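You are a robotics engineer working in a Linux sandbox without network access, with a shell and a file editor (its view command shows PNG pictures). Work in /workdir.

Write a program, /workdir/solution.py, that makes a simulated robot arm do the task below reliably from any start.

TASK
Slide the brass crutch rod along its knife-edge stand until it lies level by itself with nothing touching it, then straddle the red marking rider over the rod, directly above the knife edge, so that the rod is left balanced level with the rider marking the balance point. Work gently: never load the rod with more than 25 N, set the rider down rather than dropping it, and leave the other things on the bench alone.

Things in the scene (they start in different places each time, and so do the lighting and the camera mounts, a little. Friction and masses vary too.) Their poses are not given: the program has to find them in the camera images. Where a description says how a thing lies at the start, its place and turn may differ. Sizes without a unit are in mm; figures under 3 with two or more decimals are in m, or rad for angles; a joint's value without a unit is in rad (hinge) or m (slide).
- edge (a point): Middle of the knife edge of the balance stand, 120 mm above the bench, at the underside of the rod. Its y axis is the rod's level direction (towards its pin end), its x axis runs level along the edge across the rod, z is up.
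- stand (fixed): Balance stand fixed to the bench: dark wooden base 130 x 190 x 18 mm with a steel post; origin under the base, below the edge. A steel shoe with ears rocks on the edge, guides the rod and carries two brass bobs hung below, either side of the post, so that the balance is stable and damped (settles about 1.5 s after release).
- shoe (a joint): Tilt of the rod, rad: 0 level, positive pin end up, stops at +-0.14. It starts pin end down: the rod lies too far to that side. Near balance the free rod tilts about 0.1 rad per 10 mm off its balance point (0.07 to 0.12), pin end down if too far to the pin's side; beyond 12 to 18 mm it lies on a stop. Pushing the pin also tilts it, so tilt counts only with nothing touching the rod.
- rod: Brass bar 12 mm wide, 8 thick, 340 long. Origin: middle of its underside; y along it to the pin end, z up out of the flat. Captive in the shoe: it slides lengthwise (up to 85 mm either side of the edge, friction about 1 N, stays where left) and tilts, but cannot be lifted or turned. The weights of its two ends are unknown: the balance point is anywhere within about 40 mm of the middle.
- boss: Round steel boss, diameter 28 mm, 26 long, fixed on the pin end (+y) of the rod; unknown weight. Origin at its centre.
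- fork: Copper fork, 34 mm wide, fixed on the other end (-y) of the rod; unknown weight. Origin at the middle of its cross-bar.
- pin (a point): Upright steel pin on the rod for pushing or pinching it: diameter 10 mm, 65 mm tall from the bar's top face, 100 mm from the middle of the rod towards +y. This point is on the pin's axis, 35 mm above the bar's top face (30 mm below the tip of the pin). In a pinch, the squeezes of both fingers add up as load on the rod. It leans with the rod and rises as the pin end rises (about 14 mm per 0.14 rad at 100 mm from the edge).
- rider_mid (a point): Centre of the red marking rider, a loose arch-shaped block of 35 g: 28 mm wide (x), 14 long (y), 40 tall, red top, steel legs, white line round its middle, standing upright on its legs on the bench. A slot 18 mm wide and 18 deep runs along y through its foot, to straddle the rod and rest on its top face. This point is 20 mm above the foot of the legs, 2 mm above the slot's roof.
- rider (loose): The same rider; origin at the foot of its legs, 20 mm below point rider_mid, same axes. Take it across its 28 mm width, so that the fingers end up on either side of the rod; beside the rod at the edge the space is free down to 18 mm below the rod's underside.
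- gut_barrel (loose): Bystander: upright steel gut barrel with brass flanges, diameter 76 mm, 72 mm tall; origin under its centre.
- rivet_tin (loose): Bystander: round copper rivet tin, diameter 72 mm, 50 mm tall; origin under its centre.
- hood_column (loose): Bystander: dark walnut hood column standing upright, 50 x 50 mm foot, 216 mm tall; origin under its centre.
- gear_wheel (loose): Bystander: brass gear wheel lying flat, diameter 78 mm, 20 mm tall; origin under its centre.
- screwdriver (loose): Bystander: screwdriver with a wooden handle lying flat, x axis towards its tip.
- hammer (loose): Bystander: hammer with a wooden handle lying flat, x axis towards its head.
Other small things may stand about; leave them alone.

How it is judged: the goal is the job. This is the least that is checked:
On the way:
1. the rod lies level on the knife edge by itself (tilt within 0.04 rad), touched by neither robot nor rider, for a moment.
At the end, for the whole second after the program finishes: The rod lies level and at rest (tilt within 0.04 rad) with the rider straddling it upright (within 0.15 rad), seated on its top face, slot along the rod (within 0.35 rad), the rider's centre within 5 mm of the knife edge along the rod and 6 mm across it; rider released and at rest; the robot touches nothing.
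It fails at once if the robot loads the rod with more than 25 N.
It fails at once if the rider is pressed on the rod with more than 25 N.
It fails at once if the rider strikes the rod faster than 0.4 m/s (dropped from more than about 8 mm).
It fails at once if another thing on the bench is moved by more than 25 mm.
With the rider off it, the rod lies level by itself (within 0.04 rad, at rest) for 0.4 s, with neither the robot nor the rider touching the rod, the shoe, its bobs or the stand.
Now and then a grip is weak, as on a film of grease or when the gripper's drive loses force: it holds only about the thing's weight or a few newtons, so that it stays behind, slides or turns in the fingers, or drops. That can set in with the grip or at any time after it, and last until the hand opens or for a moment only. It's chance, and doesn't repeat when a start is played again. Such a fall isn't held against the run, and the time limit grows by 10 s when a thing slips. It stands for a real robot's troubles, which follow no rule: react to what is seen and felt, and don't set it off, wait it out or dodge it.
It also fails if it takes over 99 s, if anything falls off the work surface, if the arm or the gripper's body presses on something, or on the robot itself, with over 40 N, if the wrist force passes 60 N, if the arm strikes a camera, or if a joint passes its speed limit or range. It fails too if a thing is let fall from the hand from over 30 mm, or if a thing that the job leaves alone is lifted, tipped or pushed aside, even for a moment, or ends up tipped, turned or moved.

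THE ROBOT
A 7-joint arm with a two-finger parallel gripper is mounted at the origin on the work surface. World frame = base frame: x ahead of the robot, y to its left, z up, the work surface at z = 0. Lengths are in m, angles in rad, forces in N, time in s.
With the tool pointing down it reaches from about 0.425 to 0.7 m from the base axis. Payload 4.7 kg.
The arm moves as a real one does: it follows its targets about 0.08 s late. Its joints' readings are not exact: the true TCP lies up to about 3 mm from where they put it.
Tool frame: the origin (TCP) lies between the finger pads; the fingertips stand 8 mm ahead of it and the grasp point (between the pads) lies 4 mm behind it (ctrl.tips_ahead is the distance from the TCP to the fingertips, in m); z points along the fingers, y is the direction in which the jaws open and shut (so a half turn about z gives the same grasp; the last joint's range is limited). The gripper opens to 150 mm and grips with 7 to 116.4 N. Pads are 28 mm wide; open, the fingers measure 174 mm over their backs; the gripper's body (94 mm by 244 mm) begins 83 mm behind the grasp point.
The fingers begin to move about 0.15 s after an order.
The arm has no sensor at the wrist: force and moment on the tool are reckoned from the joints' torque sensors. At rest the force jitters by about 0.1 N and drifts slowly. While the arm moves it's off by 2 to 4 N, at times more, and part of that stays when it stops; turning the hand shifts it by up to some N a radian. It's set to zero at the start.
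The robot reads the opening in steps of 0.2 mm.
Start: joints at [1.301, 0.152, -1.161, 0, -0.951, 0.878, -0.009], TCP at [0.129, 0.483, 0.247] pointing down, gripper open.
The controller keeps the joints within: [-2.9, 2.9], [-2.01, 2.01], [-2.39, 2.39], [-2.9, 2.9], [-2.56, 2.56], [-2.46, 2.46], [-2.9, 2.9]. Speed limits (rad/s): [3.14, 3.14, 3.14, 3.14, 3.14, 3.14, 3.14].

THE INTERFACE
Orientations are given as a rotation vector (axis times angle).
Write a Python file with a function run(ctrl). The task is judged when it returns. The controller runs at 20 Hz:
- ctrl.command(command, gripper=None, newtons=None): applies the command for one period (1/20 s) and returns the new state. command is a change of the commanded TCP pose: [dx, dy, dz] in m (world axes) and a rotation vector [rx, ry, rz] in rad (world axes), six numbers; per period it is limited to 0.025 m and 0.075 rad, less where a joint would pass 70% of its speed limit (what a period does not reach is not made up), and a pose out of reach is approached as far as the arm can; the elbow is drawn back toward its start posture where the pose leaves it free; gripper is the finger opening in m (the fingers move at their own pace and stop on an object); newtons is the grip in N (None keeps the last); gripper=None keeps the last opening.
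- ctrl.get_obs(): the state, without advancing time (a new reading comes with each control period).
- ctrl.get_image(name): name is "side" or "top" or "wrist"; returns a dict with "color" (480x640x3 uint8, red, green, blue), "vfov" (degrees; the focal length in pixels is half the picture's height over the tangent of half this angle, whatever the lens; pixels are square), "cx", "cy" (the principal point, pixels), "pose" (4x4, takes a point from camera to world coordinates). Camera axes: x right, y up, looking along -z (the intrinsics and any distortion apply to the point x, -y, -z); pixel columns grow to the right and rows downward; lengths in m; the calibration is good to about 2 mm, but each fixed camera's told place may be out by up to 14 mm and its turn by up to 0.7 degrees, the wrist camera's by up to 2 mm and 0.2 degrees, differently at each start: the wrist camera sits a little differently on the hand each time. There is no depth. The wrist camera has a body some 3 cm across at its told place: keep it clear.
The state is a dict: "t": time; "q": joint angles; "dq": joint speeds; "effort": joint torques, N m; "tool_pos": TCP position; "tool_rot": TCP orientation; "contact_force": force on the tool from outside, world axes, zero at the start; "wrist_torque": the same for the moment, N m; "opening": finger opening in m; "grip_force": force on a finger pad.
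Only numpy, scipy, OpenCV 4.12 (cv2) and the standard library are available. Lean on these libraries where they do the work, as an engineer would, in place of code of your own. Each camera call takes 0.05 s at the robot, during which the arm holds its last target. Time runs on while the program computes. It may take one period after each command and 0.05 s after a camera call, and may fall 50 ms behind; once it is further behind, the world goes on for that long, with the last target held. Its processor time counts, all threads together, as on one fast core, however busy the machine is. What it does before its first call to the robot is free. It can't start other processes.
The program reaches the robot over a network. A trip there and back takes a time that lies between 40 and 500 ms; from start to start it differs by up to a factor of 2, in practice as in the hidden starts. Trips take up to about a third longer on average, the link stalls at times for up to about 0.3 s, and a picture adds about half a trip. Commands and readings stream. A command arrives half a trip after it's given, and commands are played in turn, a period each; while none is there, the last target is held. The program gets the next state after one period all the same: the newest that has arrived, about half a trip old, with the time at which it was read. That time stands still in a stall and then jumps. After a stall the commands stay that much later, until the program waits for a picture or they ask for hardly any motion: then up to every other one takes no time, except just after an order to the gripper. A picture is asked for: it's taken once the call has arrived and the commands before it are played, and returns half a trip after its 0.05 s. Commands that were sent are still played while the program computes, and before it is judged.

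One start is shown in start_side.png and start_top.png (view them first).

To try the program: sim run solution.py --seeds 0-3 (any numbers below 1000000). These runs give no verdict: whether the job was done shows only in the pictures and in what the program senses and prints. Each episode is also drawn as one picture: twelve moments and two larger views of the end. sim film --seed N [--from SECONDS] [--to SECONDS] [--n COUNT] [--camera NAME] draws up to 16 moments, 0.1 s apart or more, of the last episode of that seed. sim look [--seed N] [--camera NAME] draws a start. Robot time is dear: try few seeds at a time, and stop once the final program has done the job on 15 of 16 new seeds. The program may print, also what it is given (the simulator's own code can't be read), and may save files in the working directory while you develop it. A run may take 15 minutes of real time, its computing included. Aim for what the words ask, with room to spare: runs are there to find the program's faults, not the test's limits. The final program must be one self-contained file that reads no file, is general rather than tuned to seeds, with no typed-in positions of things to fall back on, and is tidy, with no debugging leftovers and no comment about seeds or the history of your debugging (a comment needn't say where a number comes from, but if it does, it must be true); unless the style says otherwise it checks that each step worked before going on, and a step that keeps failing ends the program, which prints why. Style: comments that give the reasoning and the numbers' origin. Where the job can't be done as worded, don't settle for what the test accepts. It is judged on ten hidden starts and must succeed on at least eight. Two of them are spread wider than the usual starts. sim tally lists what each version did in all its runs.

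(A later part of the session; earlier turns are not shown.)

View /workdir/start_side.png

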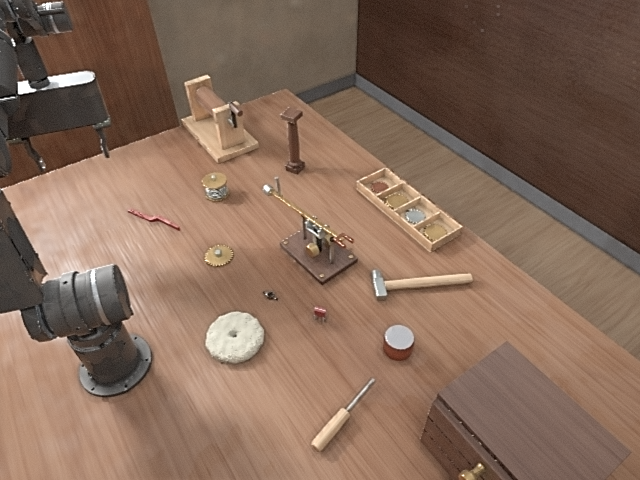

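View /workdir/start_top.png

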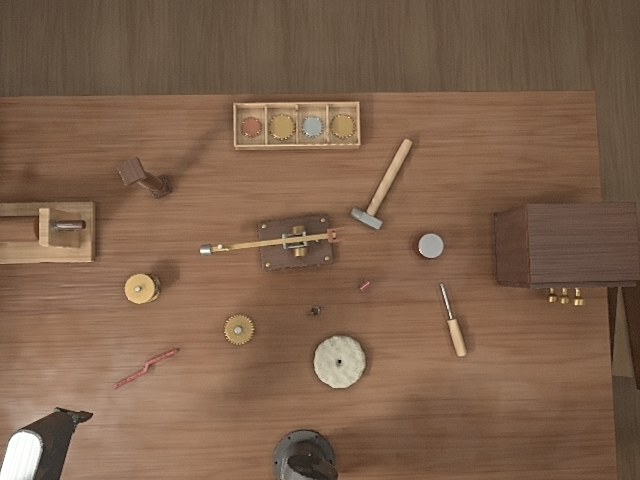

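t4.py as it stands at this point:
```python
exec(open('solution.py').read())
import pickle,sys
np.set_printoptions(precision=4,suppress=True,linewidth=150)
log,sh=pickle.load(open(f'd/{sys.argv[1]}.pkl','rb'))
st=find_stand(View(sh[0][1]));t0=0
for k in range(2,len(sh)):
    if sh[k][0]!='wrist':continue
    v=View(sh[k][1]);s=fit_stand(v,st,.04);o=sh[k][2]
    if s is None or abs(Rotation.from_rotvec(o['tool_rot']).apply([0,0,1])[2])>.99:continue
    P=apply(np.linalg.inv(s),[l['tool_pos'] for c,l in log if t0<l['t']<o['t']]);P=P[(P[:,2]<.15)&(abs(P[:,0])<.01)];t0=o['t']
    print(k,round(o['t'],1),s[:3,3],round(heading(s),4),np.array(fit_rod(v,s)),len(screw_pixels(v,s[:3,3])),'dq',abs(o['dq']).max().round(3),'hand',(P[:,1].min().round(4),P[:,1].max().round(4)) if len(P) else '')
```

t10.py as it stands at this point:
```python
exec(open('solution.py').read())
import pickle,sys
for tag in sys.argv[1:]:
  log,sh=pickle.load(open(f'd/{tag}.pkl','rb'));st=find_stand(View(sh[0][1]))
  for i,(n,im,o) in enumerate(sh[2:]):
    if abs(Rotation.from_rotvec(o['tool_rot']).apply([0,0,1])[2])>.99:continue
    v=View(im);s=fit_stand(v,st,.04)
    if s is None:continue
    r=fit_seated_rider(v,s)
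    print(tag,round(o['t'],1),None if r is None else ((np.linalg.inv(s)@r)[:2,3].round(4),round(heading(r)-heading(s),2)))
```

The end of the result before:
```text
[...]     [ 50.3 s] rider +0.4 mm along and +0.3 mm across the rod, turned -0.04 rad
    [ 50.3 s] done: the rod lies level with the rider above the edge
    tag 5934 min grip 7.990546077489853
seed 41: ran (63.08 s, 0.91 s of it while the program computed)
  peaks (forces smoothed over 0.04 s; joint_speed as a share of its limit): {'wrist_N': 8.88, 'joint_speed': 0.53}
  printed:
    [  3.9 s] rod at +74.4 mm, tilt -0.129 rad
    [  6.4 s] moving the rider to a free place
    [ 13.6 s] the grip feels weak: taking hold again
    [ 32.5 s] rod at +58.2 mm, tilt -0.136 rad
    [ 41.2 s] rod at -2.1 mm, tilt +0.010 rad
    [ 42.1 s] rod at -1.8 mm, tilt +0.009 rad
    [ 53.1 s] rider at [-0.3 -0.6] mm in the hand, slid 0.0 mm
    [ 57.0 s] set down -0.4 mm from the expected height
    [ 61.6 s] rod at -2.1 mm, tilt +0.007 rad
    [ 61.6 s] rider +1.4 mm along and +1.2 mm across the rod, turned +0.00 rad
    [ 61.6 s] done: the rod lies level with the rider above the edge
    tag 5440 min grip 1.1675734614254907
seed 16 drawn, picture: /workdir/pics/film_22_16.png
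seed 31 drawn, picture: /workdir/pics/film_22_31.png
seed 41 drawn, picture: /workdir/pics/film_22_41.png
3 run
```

```bash
cd /workdir; for t in 5934 5440 5621; do python3 t4.py $t | sed 's/np.float64//g' | cut -c1-80; done; cat > t13.py <<'E'
exec(open('solution.py').read())
import pickle
R=[]
for tag,k in (('5934',2),('5934',6),('5934',7),('5440',2)):
    log,sh=pickle.load(open(f'd/{tag}.pkl','rb'));v=View(sh[k][1]);s=fit_stand(v,find_stand(View(sh[0][1])),.04);sl,t=fit_rod(v,s)
    a=cv2.resize(sh[k][1]['color'][90:245,130:610,::-1],None,fx=4,fy=4,interpolation=cv2.INTER_CUBIC);px=lambda p:(np.array(p)-[130,90]+.5)*4
    for p in screw_pixels(v,s[:3,3]):cv2.circle(a,px(p).astype(int),2,(0,0,255),-1)
    for x,z in((-.006,.008),(.006,.008)):
        for y in np.linspace(-.14,.09,12):cv2.circle(a,px(v.project(apply(rod_frame(s,sl,t),[x,y,z]))).astype(int),1,(0,255,0),-1)
    R.append(a)
cv2.imwrite('m.png',np.vstack(R))
E
python3 t13.py
```

View /workdir/m.png

```text
2 3.9 [ 0.6173 -0.1168  0.0004] -0.0196 [ 0.0705 -0.134 ] 4 dq 0.005 hand 
5 28.6 [ 0.6177 -0.1162  0.0006] -0.0194 [-0.0066 -0.014 ] 3 dq 0.003 hand ((0.0
6 29.5 [ 0.6178 -0.1163  0.0004] -0.0199 [-0.0078 -0.004 ] 3 dq 0.005 hand 
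7 30.4 [ 0.6178 -0.1162 -0.0001] -0.02 [-0.0069 -0.015 ] 2 dq 0.002 hand 
8 31.4 [ 0.6179 -0.1163 -0.0002] -0.0197 [-0.0075 -0.009 ] 3 dq 0.007 hand 
12 50.3 [ 0.6178 -0.1162  0.0007] -0.0196 [-0.0066 -0.014 ] 2 dq 0.002 hand ((0.
2 3.9 [ 0.5549 -0.0342  0.001 ] 0.2649 [ 0.0744 -0.129 ] 2 dq 0.005 hand 
4 13.6 [ 0.5555 -0.0331  0.0038] 0.2652 None 3 dq 0.004 hand 
5 14.7 [ 0.5554 -0.0332  0.0039] 0.2642 None 2 dq 0.003 hand 
6 32.5 [ 0.555  -0.034   0.0014] 0.2649 [ 0.0582 -0.136 ] 2 dq 0.005 hand ((0.15
7 41.2 [ 0.555  -0.0339  0.0012] 0.2654 [-0.0018  0.009 ] 3 dq 0.003 hand ((0.09
8 42.1 [ 0.555  -0.0337  0.0012] 0.265 [-0.0018  0.009 ] 3 dq 0.004 hand 
12 61.6 [ 0.5549 -0.0339  0.001 ] 0.2647 [-0.0021  0.008 ] 2 dq 0.002 hand ((0.0
2 3.4 [0.5973 0.0238 0.0007] -0.1173 [ 0.0699 -0.144 ] 3 dq 0.004 hand 
5 30.4 [0.5974 0.0242 0.0007] -0.1184 [-0.0006  0.074 ] 3 dq 0.007 hand ((0.0886
6 38.7 [0.5974 0.024  0.0004] -0.1185 [ 0.0072 -0.016 ] 3 dq 0.004 hand ((0.0961
7 39.7 [0.5974 0.0242 0.0004] -0.119 [ 0.0072 -0.015 ] 3 dq 0.006 hand 
11 59.5 [0.5974 0.024  0.0003] -0.1182 [ 0.0072 -0.014 ] 2 dq 0.004 hand ((0.002
```

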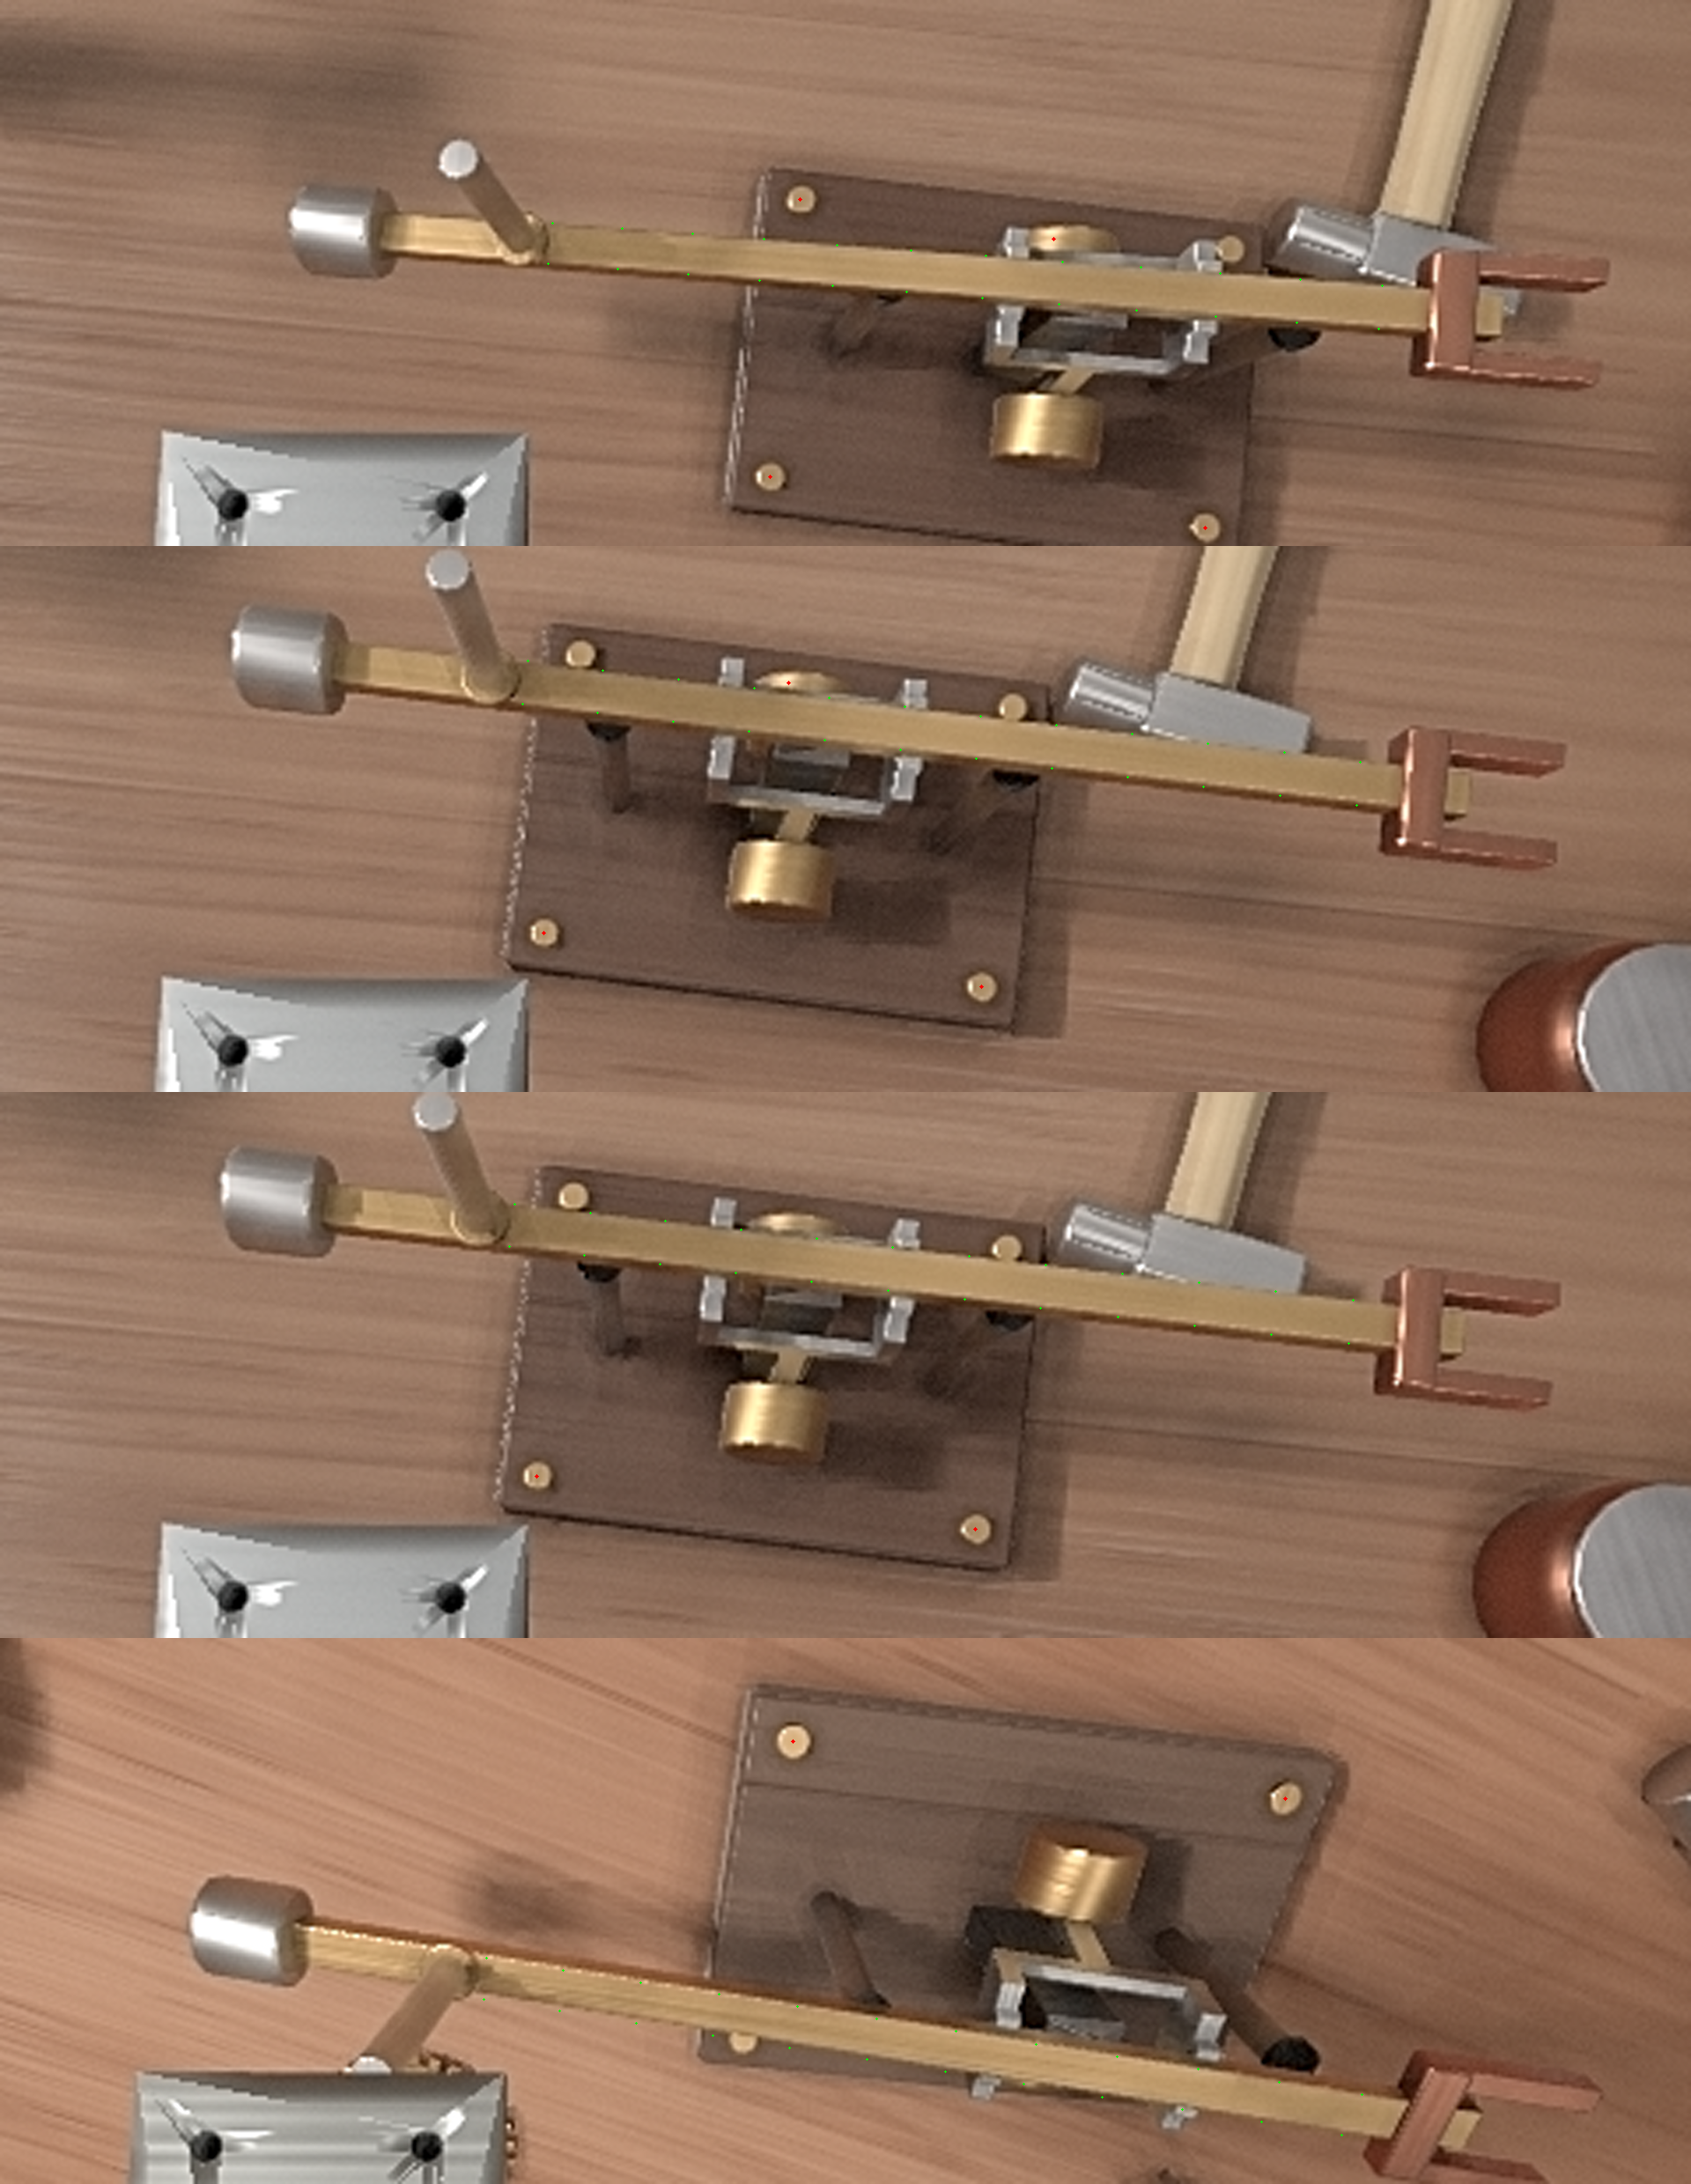

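```bash
cd /workdir; cat > t14.py <<'E'
exec(open('solution.py').read())
import pickle,glob
np.set_printoptions(precision=0,suppress=True,linewidth=200)
def variants(view,stand,slide,tilt):
    def world(x,y,z,t):
        x,y,z,t=np.broadcast_arrays(x,y,z,t)
        return apply(stand,np.stack([x,y*np.cos(t)-z*np.sin(t),EDGE_Z+y*np.sin(t)+z*np.cos(t)],-1))
    near=np.sign(apply(np.linalg.inv(stand),view.pose[:3,3])[0])
    ys=slide+np.r_[np.arange(-.147,.087,.001),np.arange(.112,.152,.001)]
    ys2=ys[abs(ys)>.032]
    xs=near*np.arange(-.009,.0125,.0004)[:,None]
    T=tilt+np.arange(-.02,.0201,.001);S=np.zeros((6,len(T)))
    for i,t in enumerate(T):
        P=world(xs,ys2,.008,t);g=view.sample(view.grey,P);r=view.sample(view.red,P)
        dg=g[2:]-g[:-2];dr=r[2:]-r[:-2]
        sg=dg/(abs(dg)+.15);sr=dr/(abs(dr)+.15)
        S[0,i]=(sg.mean(1)**2).sum();S[1,i]=(abs(sg).mean(1)**2).sum();S[2,i]=(sr.mean(1)**2).sum()
        S[3,i]=S[0,i]+S[1,i];S[4,i]=S[0,i]+S[1,i]+4*S[2,i]
        d2=g[4:]+g[:-4]-2*g[2:-2];S[5,i]=((d2/(abs(d2)+.15)).mean(1)**2).sum()
    return np.r_[tilt,T[S.argmax(1)]]
F=[];D=[]
for f in sorted(glob.glob('d/[0-9]*.pkl')):
    log,sh=pickle.load(open(f,'rb'));st=find_stand(View(sh[0][1]));V=[]
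    for n,im,o in sh[2:]:
        z=Rotation.from_rotvec(o['tool_rot']).apply([0,0,1])
        if n!='wrist' or not .9<-z[2]<.99 or o['tool_pos'][2]<.2:continue
        v=View(im);s=fit_stand(v,st,.04)
        if s is not None and apply(np.linalg.inv(s),o['tool_pos'])[1]>0:V.append((v,s))
    yaw=np.median([heading(s) for v,s in V]);prev=None
    for v,s in V:
        s=frame(s[:3,3],turn('z',yaw));r=fit_rod(v,s);e=variants(v,s,*r)*1e3
        if r[0]>.05:F.append(e)
        if prev is not None and abs(prev[0]-r[0])<.0016 and abs(prev[1][0]-e[0])<13:D.append(e-prev[1])
        prev=(r[0],e)
np.set_printoptions(precision=1);F=np.array(F);print(F);print(F.mean(0),F.std(0));D=np.array(D);print(len(D),np.sqrt((D**2).mean(0)),abs(D).max(0))
E
python3 t14.py
```

```text
[[-146. -141. -139. -142. -141. -141. -141.]
 [-140. -139. -137. -138. -138. -138. -138.]
 [-143. -146. -141. -144. -146. -146. -145.]
 [-142. -145. -142. -144. -144. -144. -145.]
 [-143. -145. -143. -145. -144. -145. -144.]
 [-141. -142. -142. -144. -142. -142. -141.]
 [-146. -142. -141. -144. -142. -142. -142.]
 [-140. -148. -140. -148. -146. -147. -147.]
 [-129. -142. -135. -138. -140. -140. -139.]
 [-136. -142. -136. -138. -140. -140. -139.]
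 [-141. -140. -140. -140. -140. -140. -140.]
 [-147. -144. -144. -146. -144. -144. -143.]
 [-134. -143. -143. -142. -143. -143. -144.]
 [-141. -142. -142. -142. -142. -142. -141.]
 [-140. -138. -139. -139. -139. -139. -138.]
 [-144. -156. -147. -154. -151. -151. -154.]]
[-140.8 -143.4 -140.7 -143.  -142.6 -142.7 -142.6] [4.5 4.1 3.  4.1 3.1 3.3 3.9]
30 [3.9 1.3 1.9 1.3 1.4 1.1 1.4] [12.  6.  5.  5.  6.  5.  6.]
```

```bash
cd /workdir && cat -n solution.py | sed -n 1,520p
```

```bash
cd /workdir && cat -n solution.py | sed -n 521,1100p
```

```bash
cd /workdir && cat t14.py; cat ed.py; cat tail.py; ls d; sim tally
```

```text
     1	"""Balance the crutch rod on its knife edge and mark the balance point with the rider.
     2	
     3	Plan
     4	 1. The fixed cameras give rough places of the stand and the rider, and a height map of the
     5	    other things. The wrist camera makes every measurement that matters.
     6	 2. The rod is slid by pushing its pin with one of the open fingers. That loads it with its
     7	    1 N of friction only, where even the lightest pinch would add 2 x 7 N. After each push the
     8	    hand leaves, and the tilt of the free rod tells where the next push must end.
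     9	 3. The rider is picked up, measured in the fingers, and lowered by feel onto the rod.
    10	 4. The result is measured. What is off (rod, rider, a rider that fell) is put right.
    11	
    12	Units are m, rad, N and s. A hand pose is (x, y, z, yaw, lean): the tool points down, turned by
    13	yaw about the vertical and leaning about the axis of its jaws. Frames are 4x4 matrices.
    14	"""
    15	from itertools import combinations, permutations, product
    16	
    17	import cv2
    18	import numpy as np
    19	from scipy import ndimage
    20	from scipy.optimize import least_squares
    21	from scipy.spatial.transform import Rotation
    22	from scipy.special import expit
    23	
    24	# ---- From the task description
    25	PERIOD, TIME_LIMIT = 0.05, 99.0
    26	EDGE_Z = 0.120
    27	ROD_HALF_WIDTH, ROD_THICK, ROD_HALF_LENGTH = 0.006, 0.008, 0.170
    28	PIN_Y, PIN_RADIUS, PIN_HEIGHT = 0.100, 0.005, 0.065
    29	TILT_STOP = 0.14
    30	TILT_PER_M = 10.0                       # nominal; the true gain is between 7 and 12
    31	BASE_HALF, BASE_TOP = (0.065, 0.095), 0.018
    32	RIDER_HALF, RIDER_HEIGHT, SLOT_DEPTH = (0.014, 0.007), 0.040, 0.018
    33	SEAT_Z = EDGE_Z + ROD_THICK - SLOT_DEPTH    # height of the seated rider's foot
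    34	TIPS_AHEAD, PAD_HALF = 0.008, 0.014
    35	
    36	# ---- Triangulated from wrist pictures
    37	SCREWS = np.array([[x, y, 0.020] for x in (-0.052, 0.052) for y in (-0.080, 0.080)])
    38	SCREW_RADIUS = 0.005
    39	BOBS = np.array([[x, -0.010, 0.056] for x in (-0.031, 0.031)])      # as they hang at the start
    40	FORK_BAR, FORK_TIP, FORK_HALF, TINE_WIDTH = (-0.164, -0.152), -0.196, 0.017, 0.006
    41	
    42	# ---- Fitted to logged joint angles and TCP positions
    43	SHOULDER = np.array([0.0, 0.0, 0.240])
    44	WRIST_TO_TCP = 0.352
    45	WRIST_REACH = (0.28, 0.78)              # shoulder to wrist: 0.24 folded, 0.83 stretched
    46	
    47	
    48	class Failure(Exception):
    49	    """A step that could not be done; the message says why."""
    50	
    51	
    52	# ======================================================================== geometry
    53	
    54	def frame(origin, rotation=None):
    55	    T = np.eye(4)
    56	    T[:3, 3] = origin
    57	    if rotation is not None:
    58	        T[:3, :3] = rotation.as_matrix()
    59	    return T
    60	
    61	
    62	def turn(axis, angle):
    63	    return Rotation.from_euler(axis, angle)
    64	
    65	
    66	def apply(T, points):
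    67	    return np.asarray(points) @ T[:3, :3].T + T[:3, 3]
    68	
    69	
    70	def heading(T):
    71	    """Direction of a frame's x axis about the vertical."""
    72	    return np.arctan2(T[1, 0], T[0, 0])
    73	
    74	
    75	def wrap(angle, period=2 * np.pi):
    76	    return (angle + period / 2) % period - period / 2
    77	
    78	
    79	def hand_rotation(yaw, lean):
    80	    """At yaw 0 the jaws open along world y and the camera sits on the +x side of the hand.
    81	    A positive lean moves the wrist towards the camera's side."""
    82	    return turn("z", yaw) * turn("y", np.pi + lean)
    83	
    84	
    85	def hand_frame(pose):
    86	    return frame(pose[:3], hand_rotation(*pose[3:]))
    87	
    88	
    89	def reachable(pose):
    90	    """Wrist within the arm's reach, and the last joint (about azimuth - yaw) well in range."""
    91	    wrist = apply(hand_frame(pose), [0, 0, -WRIST_TO_TCP])
    92	    return (WRIST_REACH[0] < np.linalg.norm(wrist - SHOULDER) < WRIST_REACH[1]
    93	            and abs(pose[3] - np.arctan2(wrist[1], wrist[0])) < 2.3)
    94	
    95	
    96	def rod_frame(stand, slide, tilt):
    97	    """slide is how far the rod's middle lies to the pin's side of the edge."""
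    98	    return stand @ frame([0, 0, EDGE_Z], turn("x", tilt)) @ frame([0, slide, 0])
    99	
   100	
   101	def box_points(low, high, step=np.inf):
   102	    """A lattice filling a box; its corners only if no step is given."""
   103	    axes = [np.linspace(a, b, int((b - a) / step) + 2) for a, b in zip(low, high)]
   104	    return np.stack(np.meshgrid(*axes), -1).reshape(-1, 3)
   105	
   106	
   107	def disc(radius):
   108	    return cv2.getStructuringElement(cv2.MORPH_ELLIPSE, (2 * int(round(radius)) + 1,) * 2)
   109	
   110	
   111	# ======================================================================== pictures
   112	
   113	CELL = 0.003                            # bench maps: about one pixel of the top camera
   114	MAP_X, MAP_Y = np.arange(0.15, 0.85, CELL), np.arange(-0.72, 0.72, CELL)
   115	MAP_XY = np.stack(np.meshgrid(MAP_X, MAP_Y, indexing="ij"), -1)
   116	
   117	
   118	class View:
   119	    """A picture with its camera model, in logarithmic colours so that shading cancels.
   120	
   121	    red = ln R + ln B - 2 ln G is flat over the wooden bench, grain and shadows included. It
   122	    lies about 0.5 above the bench's value on the rider and 0.3 below it on brass.
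   123	    """
   124	
   125	    def __init__(self, shot):
   126	        self.pose = np.array(shot["pose"], float)
   127	        self.centre = np.array([shot["cx"], shot["cy"]])
   128	        self.focal = shot["color"].shape[0] / 2 / np.tan(np.radians(shot["vfov"]) / 2)
   129	        self.log = cv2.log(shot["color"].astype(np.float32) + 12)   # 12 tames noise in the dark
   130	        r, g, b = cv2.split(self.log)
   131	        self.grey, self.warm, self.red = (r + g + b) / 3, r - b, r + b - 2 * g
   132	        self.red -= np.median(self.red[:340:4, ::4])    # the wrist's lower rows show the hand
   133	
   134	    def project(self, points):
   135	        p = (np.asarray(points) - self.pose[:3, 3]) @ self.pose[:3, :3]
   136	        return self.centre + self.focal * p[..., :2] * [1, -1] / -p[..., 2:]
   137	
   138	    def on_plane(self, pixels, z):
   139	        d = (np.asarray(pixels, float) - self.centre) * [1, -1] / self.focal
   140	        d = np.concatenate([d, -np.ones_like(d[..., :1])], -1) @ self.pose[:3, :3].T
   141	        return self.pose[:3, 3] + d * (z - self.pose[2, 3]) / d[..., 2:]
   142	
   143	    def pixels_per_m(self, point):
   144	        return self.focal / ((self.pose[:3, 3] - point) @ self.pose[:3, 2])
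   145	
   146	    def sample(self, image, points):
   147	        """Image values at a 2-D array of world points; 0 outside the picture."""
   148	        return cv2.remap(image, self.project(points).astype(np.float32), None, cv2.INTER_LINEAR)
   149	
   150	    def bench_map(self, image, z):
   151	        """The image as seen from straight above, for things at height z."""
   152	        return self.sample(image, np.dstack([MAP_XY, np.full(MAP_XY.shape[:2], z)]))
   153	
   154	
   155	def brass_spots(view, radius):
   156	    """(cue, response): how bright and brassy each pixel is, and spots of a radius in that."""
   157	    cue = view.grey - 2 * view.red
   158	    return cue, (cv2.GaussianBlur(cue, (0, 0), 0.6 * radius)
   159	                 - cv2.GaussianBlur(cue, (0, 0), 1.5 * radius))
   160	
   161	
   162	def find_stand(top):
   163	    """Rough frame of the stand, from its brass: four screws, two bobs and the rod. The rod
   164	    starts too far towards its pin, so its longer overhang marks +y."""
   165	    brass = np.clip(-top.red, 0, 0.2) / 0.2
   166	    spots = brass_spots(top, SCREW_RADIUS * top.pixels_per_m(np.zeros(3)))[1]
   167	    spots = np.clip(cv2.dilate(spots, disc(1)), 0, 0.2) / 0.2
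   168	    rod = np.array([[0, y, EDGE_Z - TILT_STOP * y] for y in (-0.06, -0.03, 0.03, 0.06, 0.1, 0.14)])
   169	    pattern = [(spots, SCREWS, 2), (brass, BOBS, 1), (brass, rod, 2),
   170	               (brass, np.r_[rod[3:] + [0.02, 0, 0], rod[3:] - [0.02, 0, 0]], -1)]
   171	    # Only brass amid dark wood, within the arm's reach, can be the middle of the stand.
   172	    grey = cv2.blur(top.bench_map(top.grey, BASE_TOP), (31, 31))
   173	    places = MAP_XY[(top.bench_map(brass, EDGE_Z) > 0.5) & (grey < ndimage.uniform_filter(grey, 61))
   174	                    & (abs(np.linalg.norm(MAP_XY, axis=2) - 0.56) < 0.22)]
   175	    places = np.pad(places, ((0, 0), (0, 1)))[:, None]
   176	    best = (0, None)
   177	    for yaw in np.arange(-np.pi, np.pi, 0.04) if len(places) else ():
   178	        spin = turn("z", yaw)
   179	        score = sum(weight * top.sample(image, places + spin.apply(points)).mean(1)
   180	                    for image, points, weight in pattern)
   181	        if score.max() > best[0]:
   182	            best = (score.max(), frame(places[score.argmax(), 0], spin))
   183	    if best[0] < 2.5:                                   # 5 is a perfect match
   184	        raise Failure("the stand is not in the top camera's picture")
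   185	    return best[1]
   186	
   187	
   188	def screw_pixels(view, near):
   189	    """Centres of bright, brassy spots of a screw's size within 150 mm of a point."""
   190	    r = SCREW_RADIUS * view.pixels_per_m(near)
   191	    cue, spots = brass_spots(view, r)
   192	    peaks = np.argwhere((spots == cv2.dilate(spots, disc(2 * r))) & (spots > 0.12))[:, ::-1]
   193	    peaks = peaks[np.linalg.norm(view.on_plane(peaks, SCREWS[0, 2]) - near, axis=1) < 0.15]
   194	    half = int(1.7 * r + 1)
   195	    offsets = np.mgrid[-half:half + 1, -half:half + 1][::-1]
   196	    distance, centres = np.hypot(*offsets), []
   197	    for centre in peaks.astype(float):
   198	        for _ in range(2):
   199	            patch = cv2.getRectSubPix(cue, (2 * half + 1,) * 2, tuple(centre))
   200	            ring, core = patch[abs(distance - half) < 0.7], np.median(patch[distance < 0.7 * r])
   201	            level = (patch - np.median(ring)) / max(core - np.median(ring), 0.1)
   202	            weight = np.clip((level - 0.3) / 0.4, 0, 1) * (distance < half) + 1e-9
   203	            centre = centre + (offsets * weight).sum((1, 2)) / weight.sum()
   204	        # A screw has dark wood all round it; one that is partly covered would mislead.
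   205	        if core - np.median(ring) > 0.4 and level[abs(distance - half) < 0.7].max() < 0.55:
   206	            centres.append(centre)
   207	    return np.array(centres).reshape(-1, 2)
   208	
   209	
   210	def fit_stand(view, guess, slack):
   211	    """The stand's frame from two or more of its screws, within slack of a guess; or None."""
   212	    pixels = screw_pixels(view, apply(guess, [0, 0, SCREWS[0, 2]]))
   213	    spots = view.on_plane(pixels, SCREWS[0, 2])[:, :2] @ [1, 1j]
   214	    model = SCREWS[:, :2] @ [1, 1j]
   215	    best = None
   216	    for (i, j), (a, b) in product(combinations(range(4), 2), permutations(spots, 2)):
   217	        spin = (a - b) / (model[i] - model[j])
   218	        origin = (a + b - spin * (model[i] + model[j])) / 2
   219	        moved = abs(origin - guess[:2, 3] @ [1, 1j])
   220	        if (abs(abs(spin) - 1) > 0.04 or moved > slack
   221	                or abs(wrap(np.angle(spin) - heading(guess))) > 5 * slack):
   222	            continue
   223	        misses = abs((origin + spin * model)[:, None] - spots)
   224	        seen = misses.min(1) < 0.004
   225	        if best is None or (seen.sum(), -moved) > best[0]:
   226	            best = ((seen.sum(), -moved), seen, misses.argmin(1)[seen], origin, np.angle(spin))
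   227	    if best is None:
   228	        return None
   229	    _, seen, which, origin, yaw = best
   230	
   231	    def residuals(p):
   232	        # Height is left free within the arm's 3 mm of error: 3 mm weigh as much as 0.3 pixels.
   233	        screws = apply(frame(p[:3], turn("z", p[3])), SCREWS[seen])
   234	        return np.r_[(view.project(screws) - pixels[which]).ravel(), 100 * p[2]]
   235	
   236	    p = least_squares(residuals, [origin.real, origin.imag, 0, yaw], method="lm").x
   237	    return frame(p[:3], turn("z", p[3]))
   238	
   239	
   240	def edge_strength(view, direction):
   241	    """Colour change across lines that run along a picture direction, capped so that one
   242	    glint can't outvote a long plain edge."""
   243	    nx, ny = np.array([-direction[1], direction[0]]) / np.hypot(*direction)
   244	    smooth = cv2.GaussianBlur(view.log, (0, 0), 0.7)
   245	    change = (cv2.Sobel(smooth, cv2.CV_32F, 1, 0) * float(nx / 8)
   246	              + cv2.Sobel(smooth, cv2.CV_32F, 0, 1) * float(ny / 8))
   247	    r, g, b = cv2.split(change)
   248	    strength = cv2.sqrt(((r + g + b) / 3) ** 2 + 4 * (r + b - 2 * g) ** 2)
   249	    return strength / (strength + 0.15)
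   250	
   251	
   252	def fit_rod(view, stand):
   253	    """(slide, tilt) of the rod from a picture taken obliquely across it; or None.
   254	
   255	    Seen so, tilt turns the rod's image about the edge. It is searched together with a sideways
   256	    shift, which takes up any error common to the whole length. The fork then gives the slide.
   257	    """
   258	    def world(x, y, z, tilt):
   259	        x, y, z, tilt = np.broadcast_arrays(x, y, z, tilt)
   260	        return apply(stand, np.stack([x, y * np.cos(tilt) - z * np.sin(tilt),
   261	                                      EDGE_Z + y * np.sin(tilt) + z * np.cos(tilt)], -1))
   262	
   263	    def best_line(image, lines, ys, tilts, shifts):
   264	        tilt, shift = (a.reshape(-1, 1) for a in np.meshgrid(tilts, shifts))
   265	        score = sum(w * view.sample(image, world(x + shift, ys, z, tilt)).mean(1)
   266	                    for x, z, w in lines)
   267	        i = score.argmax()
   268	        return tilt[i, 0], shift[i, 0], score[i]
   269	
   270	    w, near = ROD_HALF_WIDTH, np.sign(apply(np.linalg.inv(stand), view.pose[:3, 3])[0])
   271	    brass = np.clip(-cv2.GaussianBlur(view.red, (0, 0), 1.0), 0, 0.2) / 0.2
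   272	    band = [(x * w, ROD_THICK / 2, k) for x, k in ((-0.6, 0.5), (0.6, 0.5), (-2, -0.3), (2, -0.3))]
   273	    tilt, shift, score = best_line(brass, band, np.linspace(-0.11, 0.13, 60),
   274	                                   np.arange(-0.17, 0.171, 0.005), np.arange(-3, 3.1) / 1000)
   275	    if score < 0.4:
   276	        return None
   277	
   278	    ends = view.project(world(0, np.array([-0.1, 0.1]), 0, tilt))
   279	    along = ends[1] - ends[0]
   280	    along_edges, cross_edges = edge_strength(view, along), edge_strength(view, along[::-1] * [1, -1])
   281	
   282	    def best_slide(tilt, shift):
   283	        slides = np.arange(-0.09, 0.09, 0.0003)[:, None]
   284	        across = np.linspace(-1, 1, 15)
   285	
   286	        def mean(image, x, y):
   287	            return view.sample(image, world(x + shift, y + slides, ROD_THICK, tilt)).mean(1)
   288	
   289	        tines = np.repeat([-1, 1], 3) * (FORK_HALF - TINE_WIDTH * np.tile([0.3, 0.5, 0.7], 2))
   290	        score = (mean(cross_edges, across * 0.9 * FORK_HALF, FORK_BAR[1])
   291	                 + mean(cross_edges, across * 0.6 * FORK_HALF, FORK_BAR[0])
   292	                 + mean(cross_edges, tines, FORK_TIP)
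   293	                 # The brass bar runs up to the copper cross-bar and stops there.
   294	                 + mean(brass, 0, FORK_BAR[1] + 0.022 + 0.02 * across)
   295	                 - mean(brass, 0, np.mean(FORK_BAR) + 0.004 * across)
   296	                 - mean(brass, 0, -ROD_HALF_LENGTH - 0.022 + 0.02 * across))
   297	        return slides[score.argmax(), 0]
   298	
   299	    slide = best_slide(tilt, shift)
   300	    ys = slide + np.linspace(FORK_BAR[1] + 0.005, PIN_Y - 0.015, 200)
   301	    ys = ys[abs(ys) > 0.032]                            # the shoe's own edges lie within
   302	    edges = [(-w, ROD_THICK, 1), (w, ROD_THICK, 1), (near * w, 0, 1)]
   303	    tilt, shift, _ = best_line(along_edges, edges, ys, tilt + np.arange(-0.024, 0.0241, 0.001),
   304	                               shift + np.arange(-2, 2.1, 0.25) / 1000)
   305	    return best_slide(tilt, shift), tilt
   306	
   307	
   308	def rider_candidates(views):
   309	    """Places of small isolated red spots on the bench, likeliest first. The long red clock hand
   310	    and the copper tin are red as well, but have more red 33 to 42 mm from any point of them."""
   311	    ring = disc(0.042 / CELL) - np.pad(disc(0.033 / CELL), 3)
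   312	    radius = np.linalg.norm(MAP_XY, axis=2)
   313	    maps = []
   314	    for view in views:
   315	        red = cv2.GaussianBlur(view.bench_map(view.red, 0.03), (0, 0), 0.004 / CELL)
   316	        maps.append(np.maximum(red - cv2.dilate(red, ring), 0) * (radius > 0.28) * (radius < 0.78))
   317	    # The cameras may disagree by some 30 mm, and one of them may not see the rider at all.
   318	    score = maps[0] + sum(0.7 * m for m in maps[1:])
   319	    for m in maps[1:]:
   320	        score = score + np.minimum(maps[0], cv2.dilate(m, disc(0.035 / CELL)))
   321	    peaks = np.argwhere((score == cv2.dilate(score, disc(0.04 / CELL))) & (score > 0.08))
   322	    return [MAP_XY[i, j] for i, j in sorted(peaks, key=lambda at: -score[tuple(at)])]
   323	
   324	
   325	def height_map(top, stand):
   326	    """A generous height for whatever isn't bare bench in the top picture (stand excluded).
   327	
   328	    Things have crisp outlines and most shadows don't, so the bench is the large light regions
   329	    free of edges. Furniture (over 170 mm wide, or dark wood over 70 mm) is taken to be as tall as the
   330	    hood column, anything over 60 mm as tall as the gut barrel, and the rest as a tool's handle.
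   331	    """
   332	    grey, warm, red = (top.bench_map(image, 0) for image in (top.grey, top.warm, top.red))
   333	    slope = np.sqrt(sum((k * ndimage.gaussian_gradient_magnitude(image, 1.3)) ** 2
   334	                        for k, image in ((1, grey), (1.5, warm), (4, red))))
   335	    labels, _ = ndimage.label(cv2.erode((slope < 0.04).astype(np.uint8), disc(1)))
   336	    area = np.bincount(labels.ravel())
   337	    bench = ((area * CELL ** 2 > 0.02)
   338	             & (np.bincount(labels.ravel(), grey.ravel()) > area * (np.median(grey) - 0.2)))
   339	    things = ((labels == 0) | ~bench[labels]).astype(np.uint8)
   340	    things = cv2.erode(things, disc(3))                 # the blur had spread the outlines
   341	    dark = grey < np.median(grey) - 0.25
   342	    things[dark & (cv2.blur(red, (9, 9)) > 0.04)] = 1   # dark wood is redder than a shadow
   343	    local = (MAP_XY - stand[:2, 3]) @ stand[:2, :2]
   344	    things[(abs(local) < np.add(BASE_HALF, 0.02)).all(2)] = 0
   345	    things[(abs(local[..., 0]) < 0.035) & (abs(local[..., 1] - 0.07) < 0.24)] = 0
   346	    dark = things * dark * (red > 0)
   347	
   348	    def wider(mask, width):
   349	        return cv2.morphologyEx(mask, cv2.MORPH_OPEN, disc(width / 2 / CELL))
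   350	
   351	    return np.maximum.reduce([0.025 * things, 0.072 * wider(things, 0.06),
   352	                              0.216 * (wider(things, 0.17) | wider(dark, 0.07))])
   353	
   354	
   355	# The ways the rider can rest: its turn from upright, and half the width of the red that shows.
   356	ATTITUDES = {"upright": (Rotation.identity(), RIDER_HALF[0]),
   357	             "on its face": (turn("x", np.pi / 2), RIDER_HALF[0]),
   358	             "on its side": (turn("y", np.pi / 2), RIDER_HALF[0]),
   359	             "upside down": (turn("x", np.pi), 0.010)}
   360	RIDER_CORNERS = box_points([-RIDER_HALF[0], -RIDER_HALF[1], 0], [*RIDER_HALF, RIDER_HEIGHT])
   361	RED_SHOWN = 0.0132      # how much of the top's 14 mm half width reads as red in wrist pictures
   362	RED_CENTRE = np.array([0, 0, (SLOT_DEPTH + RIDER_HEIGHT) / 2])
   363	
   364	
   365	def upright(rider):
   366	    return rider[2, 2] > 0.9
   367	
   368	
   369	def whiteness(view):
   370	    """Thin bright colourless lines, such as the one round the rider."""
   371	    return cv2.morphologyEx(view.grey - view.warm, cv2.MORPH_TOPHAT, disc(3))
   372	
   373	
   374	def fit_rider(view, near, stand, attitudes):
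   375	    """The frame of the rider on the bench or the stand's base, from the outline of its red
   376	    block; or None. Red patches are tried in order of their distance from a point."""
   377	    red = cv2.morphologyEx(view.red, cv2.MORPH_CLOSE, disc(2))      # paints over the white line
   378	    _, labels, stats, centres = cv2.connectedComponentsWithStats((red > 0.19).astype(np.uint8))
   379	    for i in sorted(range(1, len(stats)),
   380	                    key=lambda i: np.linalg.norm(centres[i] - view.project(near))):
   381	        if not 80 < stats[i, cv2.CC_STAT_AREA] < 2500:
   382	            continue
   383	        patch = (labels == i).astype(np.uint8)
   384	        if np.percentile(red[patch > 0], 75) < 0.25:
   385	            continue
   386	        # Faces differ in redness, so each pixel is measured against the reddest ones near it.
   387	        around = cv2.dilate(patch, disc(5)) > 0
   388	        full = np.maximum(cv2.dilate(cv2.blur(red, (3, 3)), disc(4)), 0.3)
   389	        pixels, seen = np.argwhere(around)[:, ::-1], np.clip(2 * red / full - 0.35, 0, 1)[around]
   390	        place = apply(np.linalg.inv(stand), view.on_plane(centres[i], 0.03))
   391	        floor = BASE_TOP if (abs(place[:2]) < BASE_HALF).all() else 0.0
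   392	        misfit, rider = min((fit_outline(view, pixels, seen, name, floor) for name in attitudes),
   393	                            key=lambda fit: fit[0])
   394	        if misfit < 0.25:               # about 0.1 for a clean patch in the right attitude
   395	            return on_white_line(view, rider) if upright(rider) else legs_found(view, rider)
   396	    return None
   397	
   398	
   399	def fit_outline(view, pixels, seen, attitude, floor):
   400	    """(misfit, frame) of the rider resting in one attitude, fitted to a patch's redness."""
   401	    lie, half = ATTITUDES[attitude]
   402	    block = box_points([-half, -RIDER_HALF[1], SLOT_DEPTH], [half, RIDER_HALF[1], RIDER_HEIGHT])
   403	    z = floor - lie.apply(RIDER_CORNERS - RED_CENTRE)[:, 2].min()
   404	    resting = frame([0, 0, 0], lie) @ frame(-RED_CENTRE)
   405	
   406	    def rider(p):
   407	        return frame([p[0], p[1], z], turn("z", p[2])) @ resting
   408	
   409	    def residuals(p):
   410	        corners = view.project(apply(rider(p), block))
   411	        hull = corners[cv2.convexHull(corners.astype(np.float32), returnPoints=False)[:, 0]]
   412	        sides = np.roll(hull, -1, 0) - hull
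   413	        normals = sides[:, ::-1] * [-1, 1] / (np.linalg.norm(sides, axis=1)[:, None] + 1e-9)
   414	        depth = (pixels @ normals.T - (hull * normals).sum(1)).min(1)
   415	        return expit(depth / 0.55) - seen               # the outline is a pixel or two wide
   416	
   417	    start = view.on_plane(np.average(pixels, 0, seen), z)[:2]
   418	    first = min(([*start, yaw] for yaw in np.arange(0, np.pi, 0.2)),
   419	                key=lambda p: np.square(residuals(p)).sum())
   420	    fit = least_squares(residuals, first, method="lm", x_scale=[0.001, 0.001, 0.1], max_nfev=40)
   421	    return np.sqrt(np.mean(fit.fun ** 2)), rider(fit.x)
   422	
   423	
   424	def on_white_line(view, rider):
   425	    """An upright rider's frame, sharpened by the white line across its top."""
   426	    shift, spin = (a.reshape(-1, 1) for a in np.meshgrid(np.arange(-2, 2.01, 0.1) / 1000,
   427	                                                         np.arange(-0.2, 0.201, 0.01)))
   428	    x = np.linspace(-0.012, 0.012, 25)
   429	    line = np.stack(np.broadcast_arrays(x, shift + spin * x, RIDER_HEIGHT), -1)
   430	    score = view.sample(cv2.GaussianBlur(whiteness(view), (0, 0), 0.8), apply(rider, line)).mean(1)
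   431	    i = score.argmax()
   432	    return rider @ frame([0, shift[i, 0], 0], turn("z", spin[i, 0])) if score[i] > 0.1 else rider
   433	
   434	
   435	def legs_found(view, rider):
   436	    """A lying rider's red block looks alike from both ends; the legs are where grey steel is."""
   437	    centre = apply(rider, RED_CENTRE)
   438	    other = frame(centre, turn("z", np.pi)) @ frame(-centre) @ rider
   439	    legs = np.concatenate([box_points([x - 0.001, -0.005, 0.002], [x + 0.001, 0.005, 0.014], 0.002)
   440	                           for x in (-0.0115, 0.0115)])
   441	    return min((rider, other), key=lambda T: view.sample(view.warm, apply(T, legs)[None]).mean())
   442	
   443	
   444	def fit_held_rider(view, mount, depth):
   445	    """(x, y) of the held rider's middle in the hand's frame, as the camera sees it; or None.
   446	
   447	    Only a strip between the hand's middle and one finger shows. The white line gives x and the
   448	    end of the red gives y. The top is taken to be at the given depth, so a slide down by 7 mm
   449	    reads as 3 mm towards the camera.
   450	    """
   451	    hand = view.pose @ np.linalg.inv(mount)
   452	
   453	    def profile(image, x, y):
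   454	        return view.sample(image, apply(hand, np.stack(np.broadcast_arrays(x, y, depth), -1))).mean(1)
   455	
   456	    xs, strip = np.arange(-0.018, 0.020, 0.0001), np.linspace(-0.010, -0.005, 8)
   457	    white = profile(cv2.GaussianBlur(whiteness(view), (0, 0), 1.0), xs[:, None], strip)
   458	    red = np.clip(profile(view.red, xs[:, None], strip), 0, 0.3)
   459	    flanks = np.minimum(np.roll(red, 35), np.roll(red, -35))        # red 3.5 mm to either side
   460	    beyond = np.roll(red, -95)          # still red 9.5 mm on: a glint on the top's near edge
   461	    i = (white * flanks * (0.4 - beyond)).argmax()
   462	    if white[i] < 0.1 or flanks[i] < 0.12:
   463	        return None
   464	    ys = np.arange(-0.008, -0.020, -0.0001)
   465	    red = profile(view.red, xs[i] + np.array([-4, -3, 3, 4]) / 1000, ys[:, None])
   466	    return np.array([xs[i], ys[(red < red[:20].mean() / 2).argmax()] + RED_SHOWN])
   467	
   468	
   469	def fit_seated_rider(view, stand):
   470	    """The frame of a rider seated on the rod within 45 mm of the edge, or None.
   471	
   472	    Its glossy sides mirror the brass, so only its top is used: the white line between red
   473	    gives its place along the rod and its turn, the far end of the red its place across.
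   474	    """
   475	    def on_top(image, x, y):
   476	        points = np.stack(np.broadcast_arrays(x, y, SEAT_Z + RIDER_HEIGHT), -1)
   477	        return view.sample(image, apply(stand, points)).mean(1)
   478	
   479	    y, spin = (a.reshape(-1, 1) for a in np.meshgrid(np.arange(-0.045, 0.045, 0.0002),
   480	                                                     np.arange(-0.4, 0.41, 0.04)))
   481	    x = np.linspace(-0.009, 0.009, 15)
   482	    white = on_top(cv2.GaussianBlur(whiteness(view), (0, 0), 1.0), x, y + spin * x)
   483	    red = np.minimum(*(on_top(view.red, x, y + spin * x + side) for side in (-0.0035, 0.0035)))
   484	    i = (white * np.clip(red, 0, 0.3)).argmax()
   485	    if white[i] < 0.1 or red[i] < 0.15:
   486	        return None
   487	    away = -np.sign(apply(np.linalg.inv(stand), view.pose[:3, 3])[0])
   488	    x = away * np.arange(0, 0.03, 0.0001)[:, None]
   489	    end = x[(on_top(view.red, x, y[i] + spin[i] * x + [-0.0035, 0.0035]) < red[i] / 2).argmax(), 0]
   490	    across = end - away * RED_SHOWN
   491	    return stand @ frame([across, y[i, 0] + spin[i, 0] * across, SEAT_Z], turn("z", spin[i, 0]))
   492	
   493	
   494	def rod_offset(view, stand, side):
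   495	    """How far across the stand's frame the level rod is seen, on one side of the shoe."""
   496	    xs = np.arange(-0.012, 0.0121, 0.0001)[:, None]
   497	    points = np.stack(np.broadcast_arrays(xs, side * np.linspace(0.035, 0.11, 60),
   498	                                          EDGE_Z + ROD_THICK / 2), -1)
   499	    brass = np.median(view.sample(-view.red, apply(stand, points)), axis=1)
   500	    width = round(2 * ROD_HALF_WIDTH / 0.0001)
   501	    return xs[ndimage.uniform_filter1d(brass, width, mode="nearest").argmax(), 0]
   502	
   503	
   504	# ======================================================================== clearance
   505	
   506	# Boxes (low, high) in the hand's frame with the jaws 42 mm open, as far as the description and
   507	# the wrist picture tell: finger tips, finger roots, their carriages, the body, the camera, the wrist.
   508	JAWS_OPEN = 0.042
   509	HAND_BOXES = np.array([[[-0.014, -0.033, -0.025], [0.014, 0.033, TIPS_AHEAD]],
   510	                       [[-0.014, -0.043, -0.060], [0.014, 0.043, -0.025]],
   511	                       [[-0.020, -0.078, -0.087], [0.020, 0.078, -0.060]],
   512	                       [[-0.060, -0.122, -0.200], [0.047, 0.122, -0.087]],
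   513	                       [[-0.100, -0.045, -0.215], [-0.060, 0.045, -0.175]],
   514	                       [[-0.065, -0.080, -0.420], [0.065, 0.080, -0.200]]])
   515	LOAD_BOX = np.array([[[-0.025, -0.020, 0.0], [0.025, 0.020, 0.035]]])     # a rider, however held
   516	
   517	
   518	def clearance(poses, cloud, boxes=HAND_BOXES):
   519	    """Least distance from the hand to a point cloud along a path; negative if they overlap."""
   520	    least, middle, half = 0.05, boxes.mean(1)[:, None], np.diff(boxes, axis=1) / 2
```

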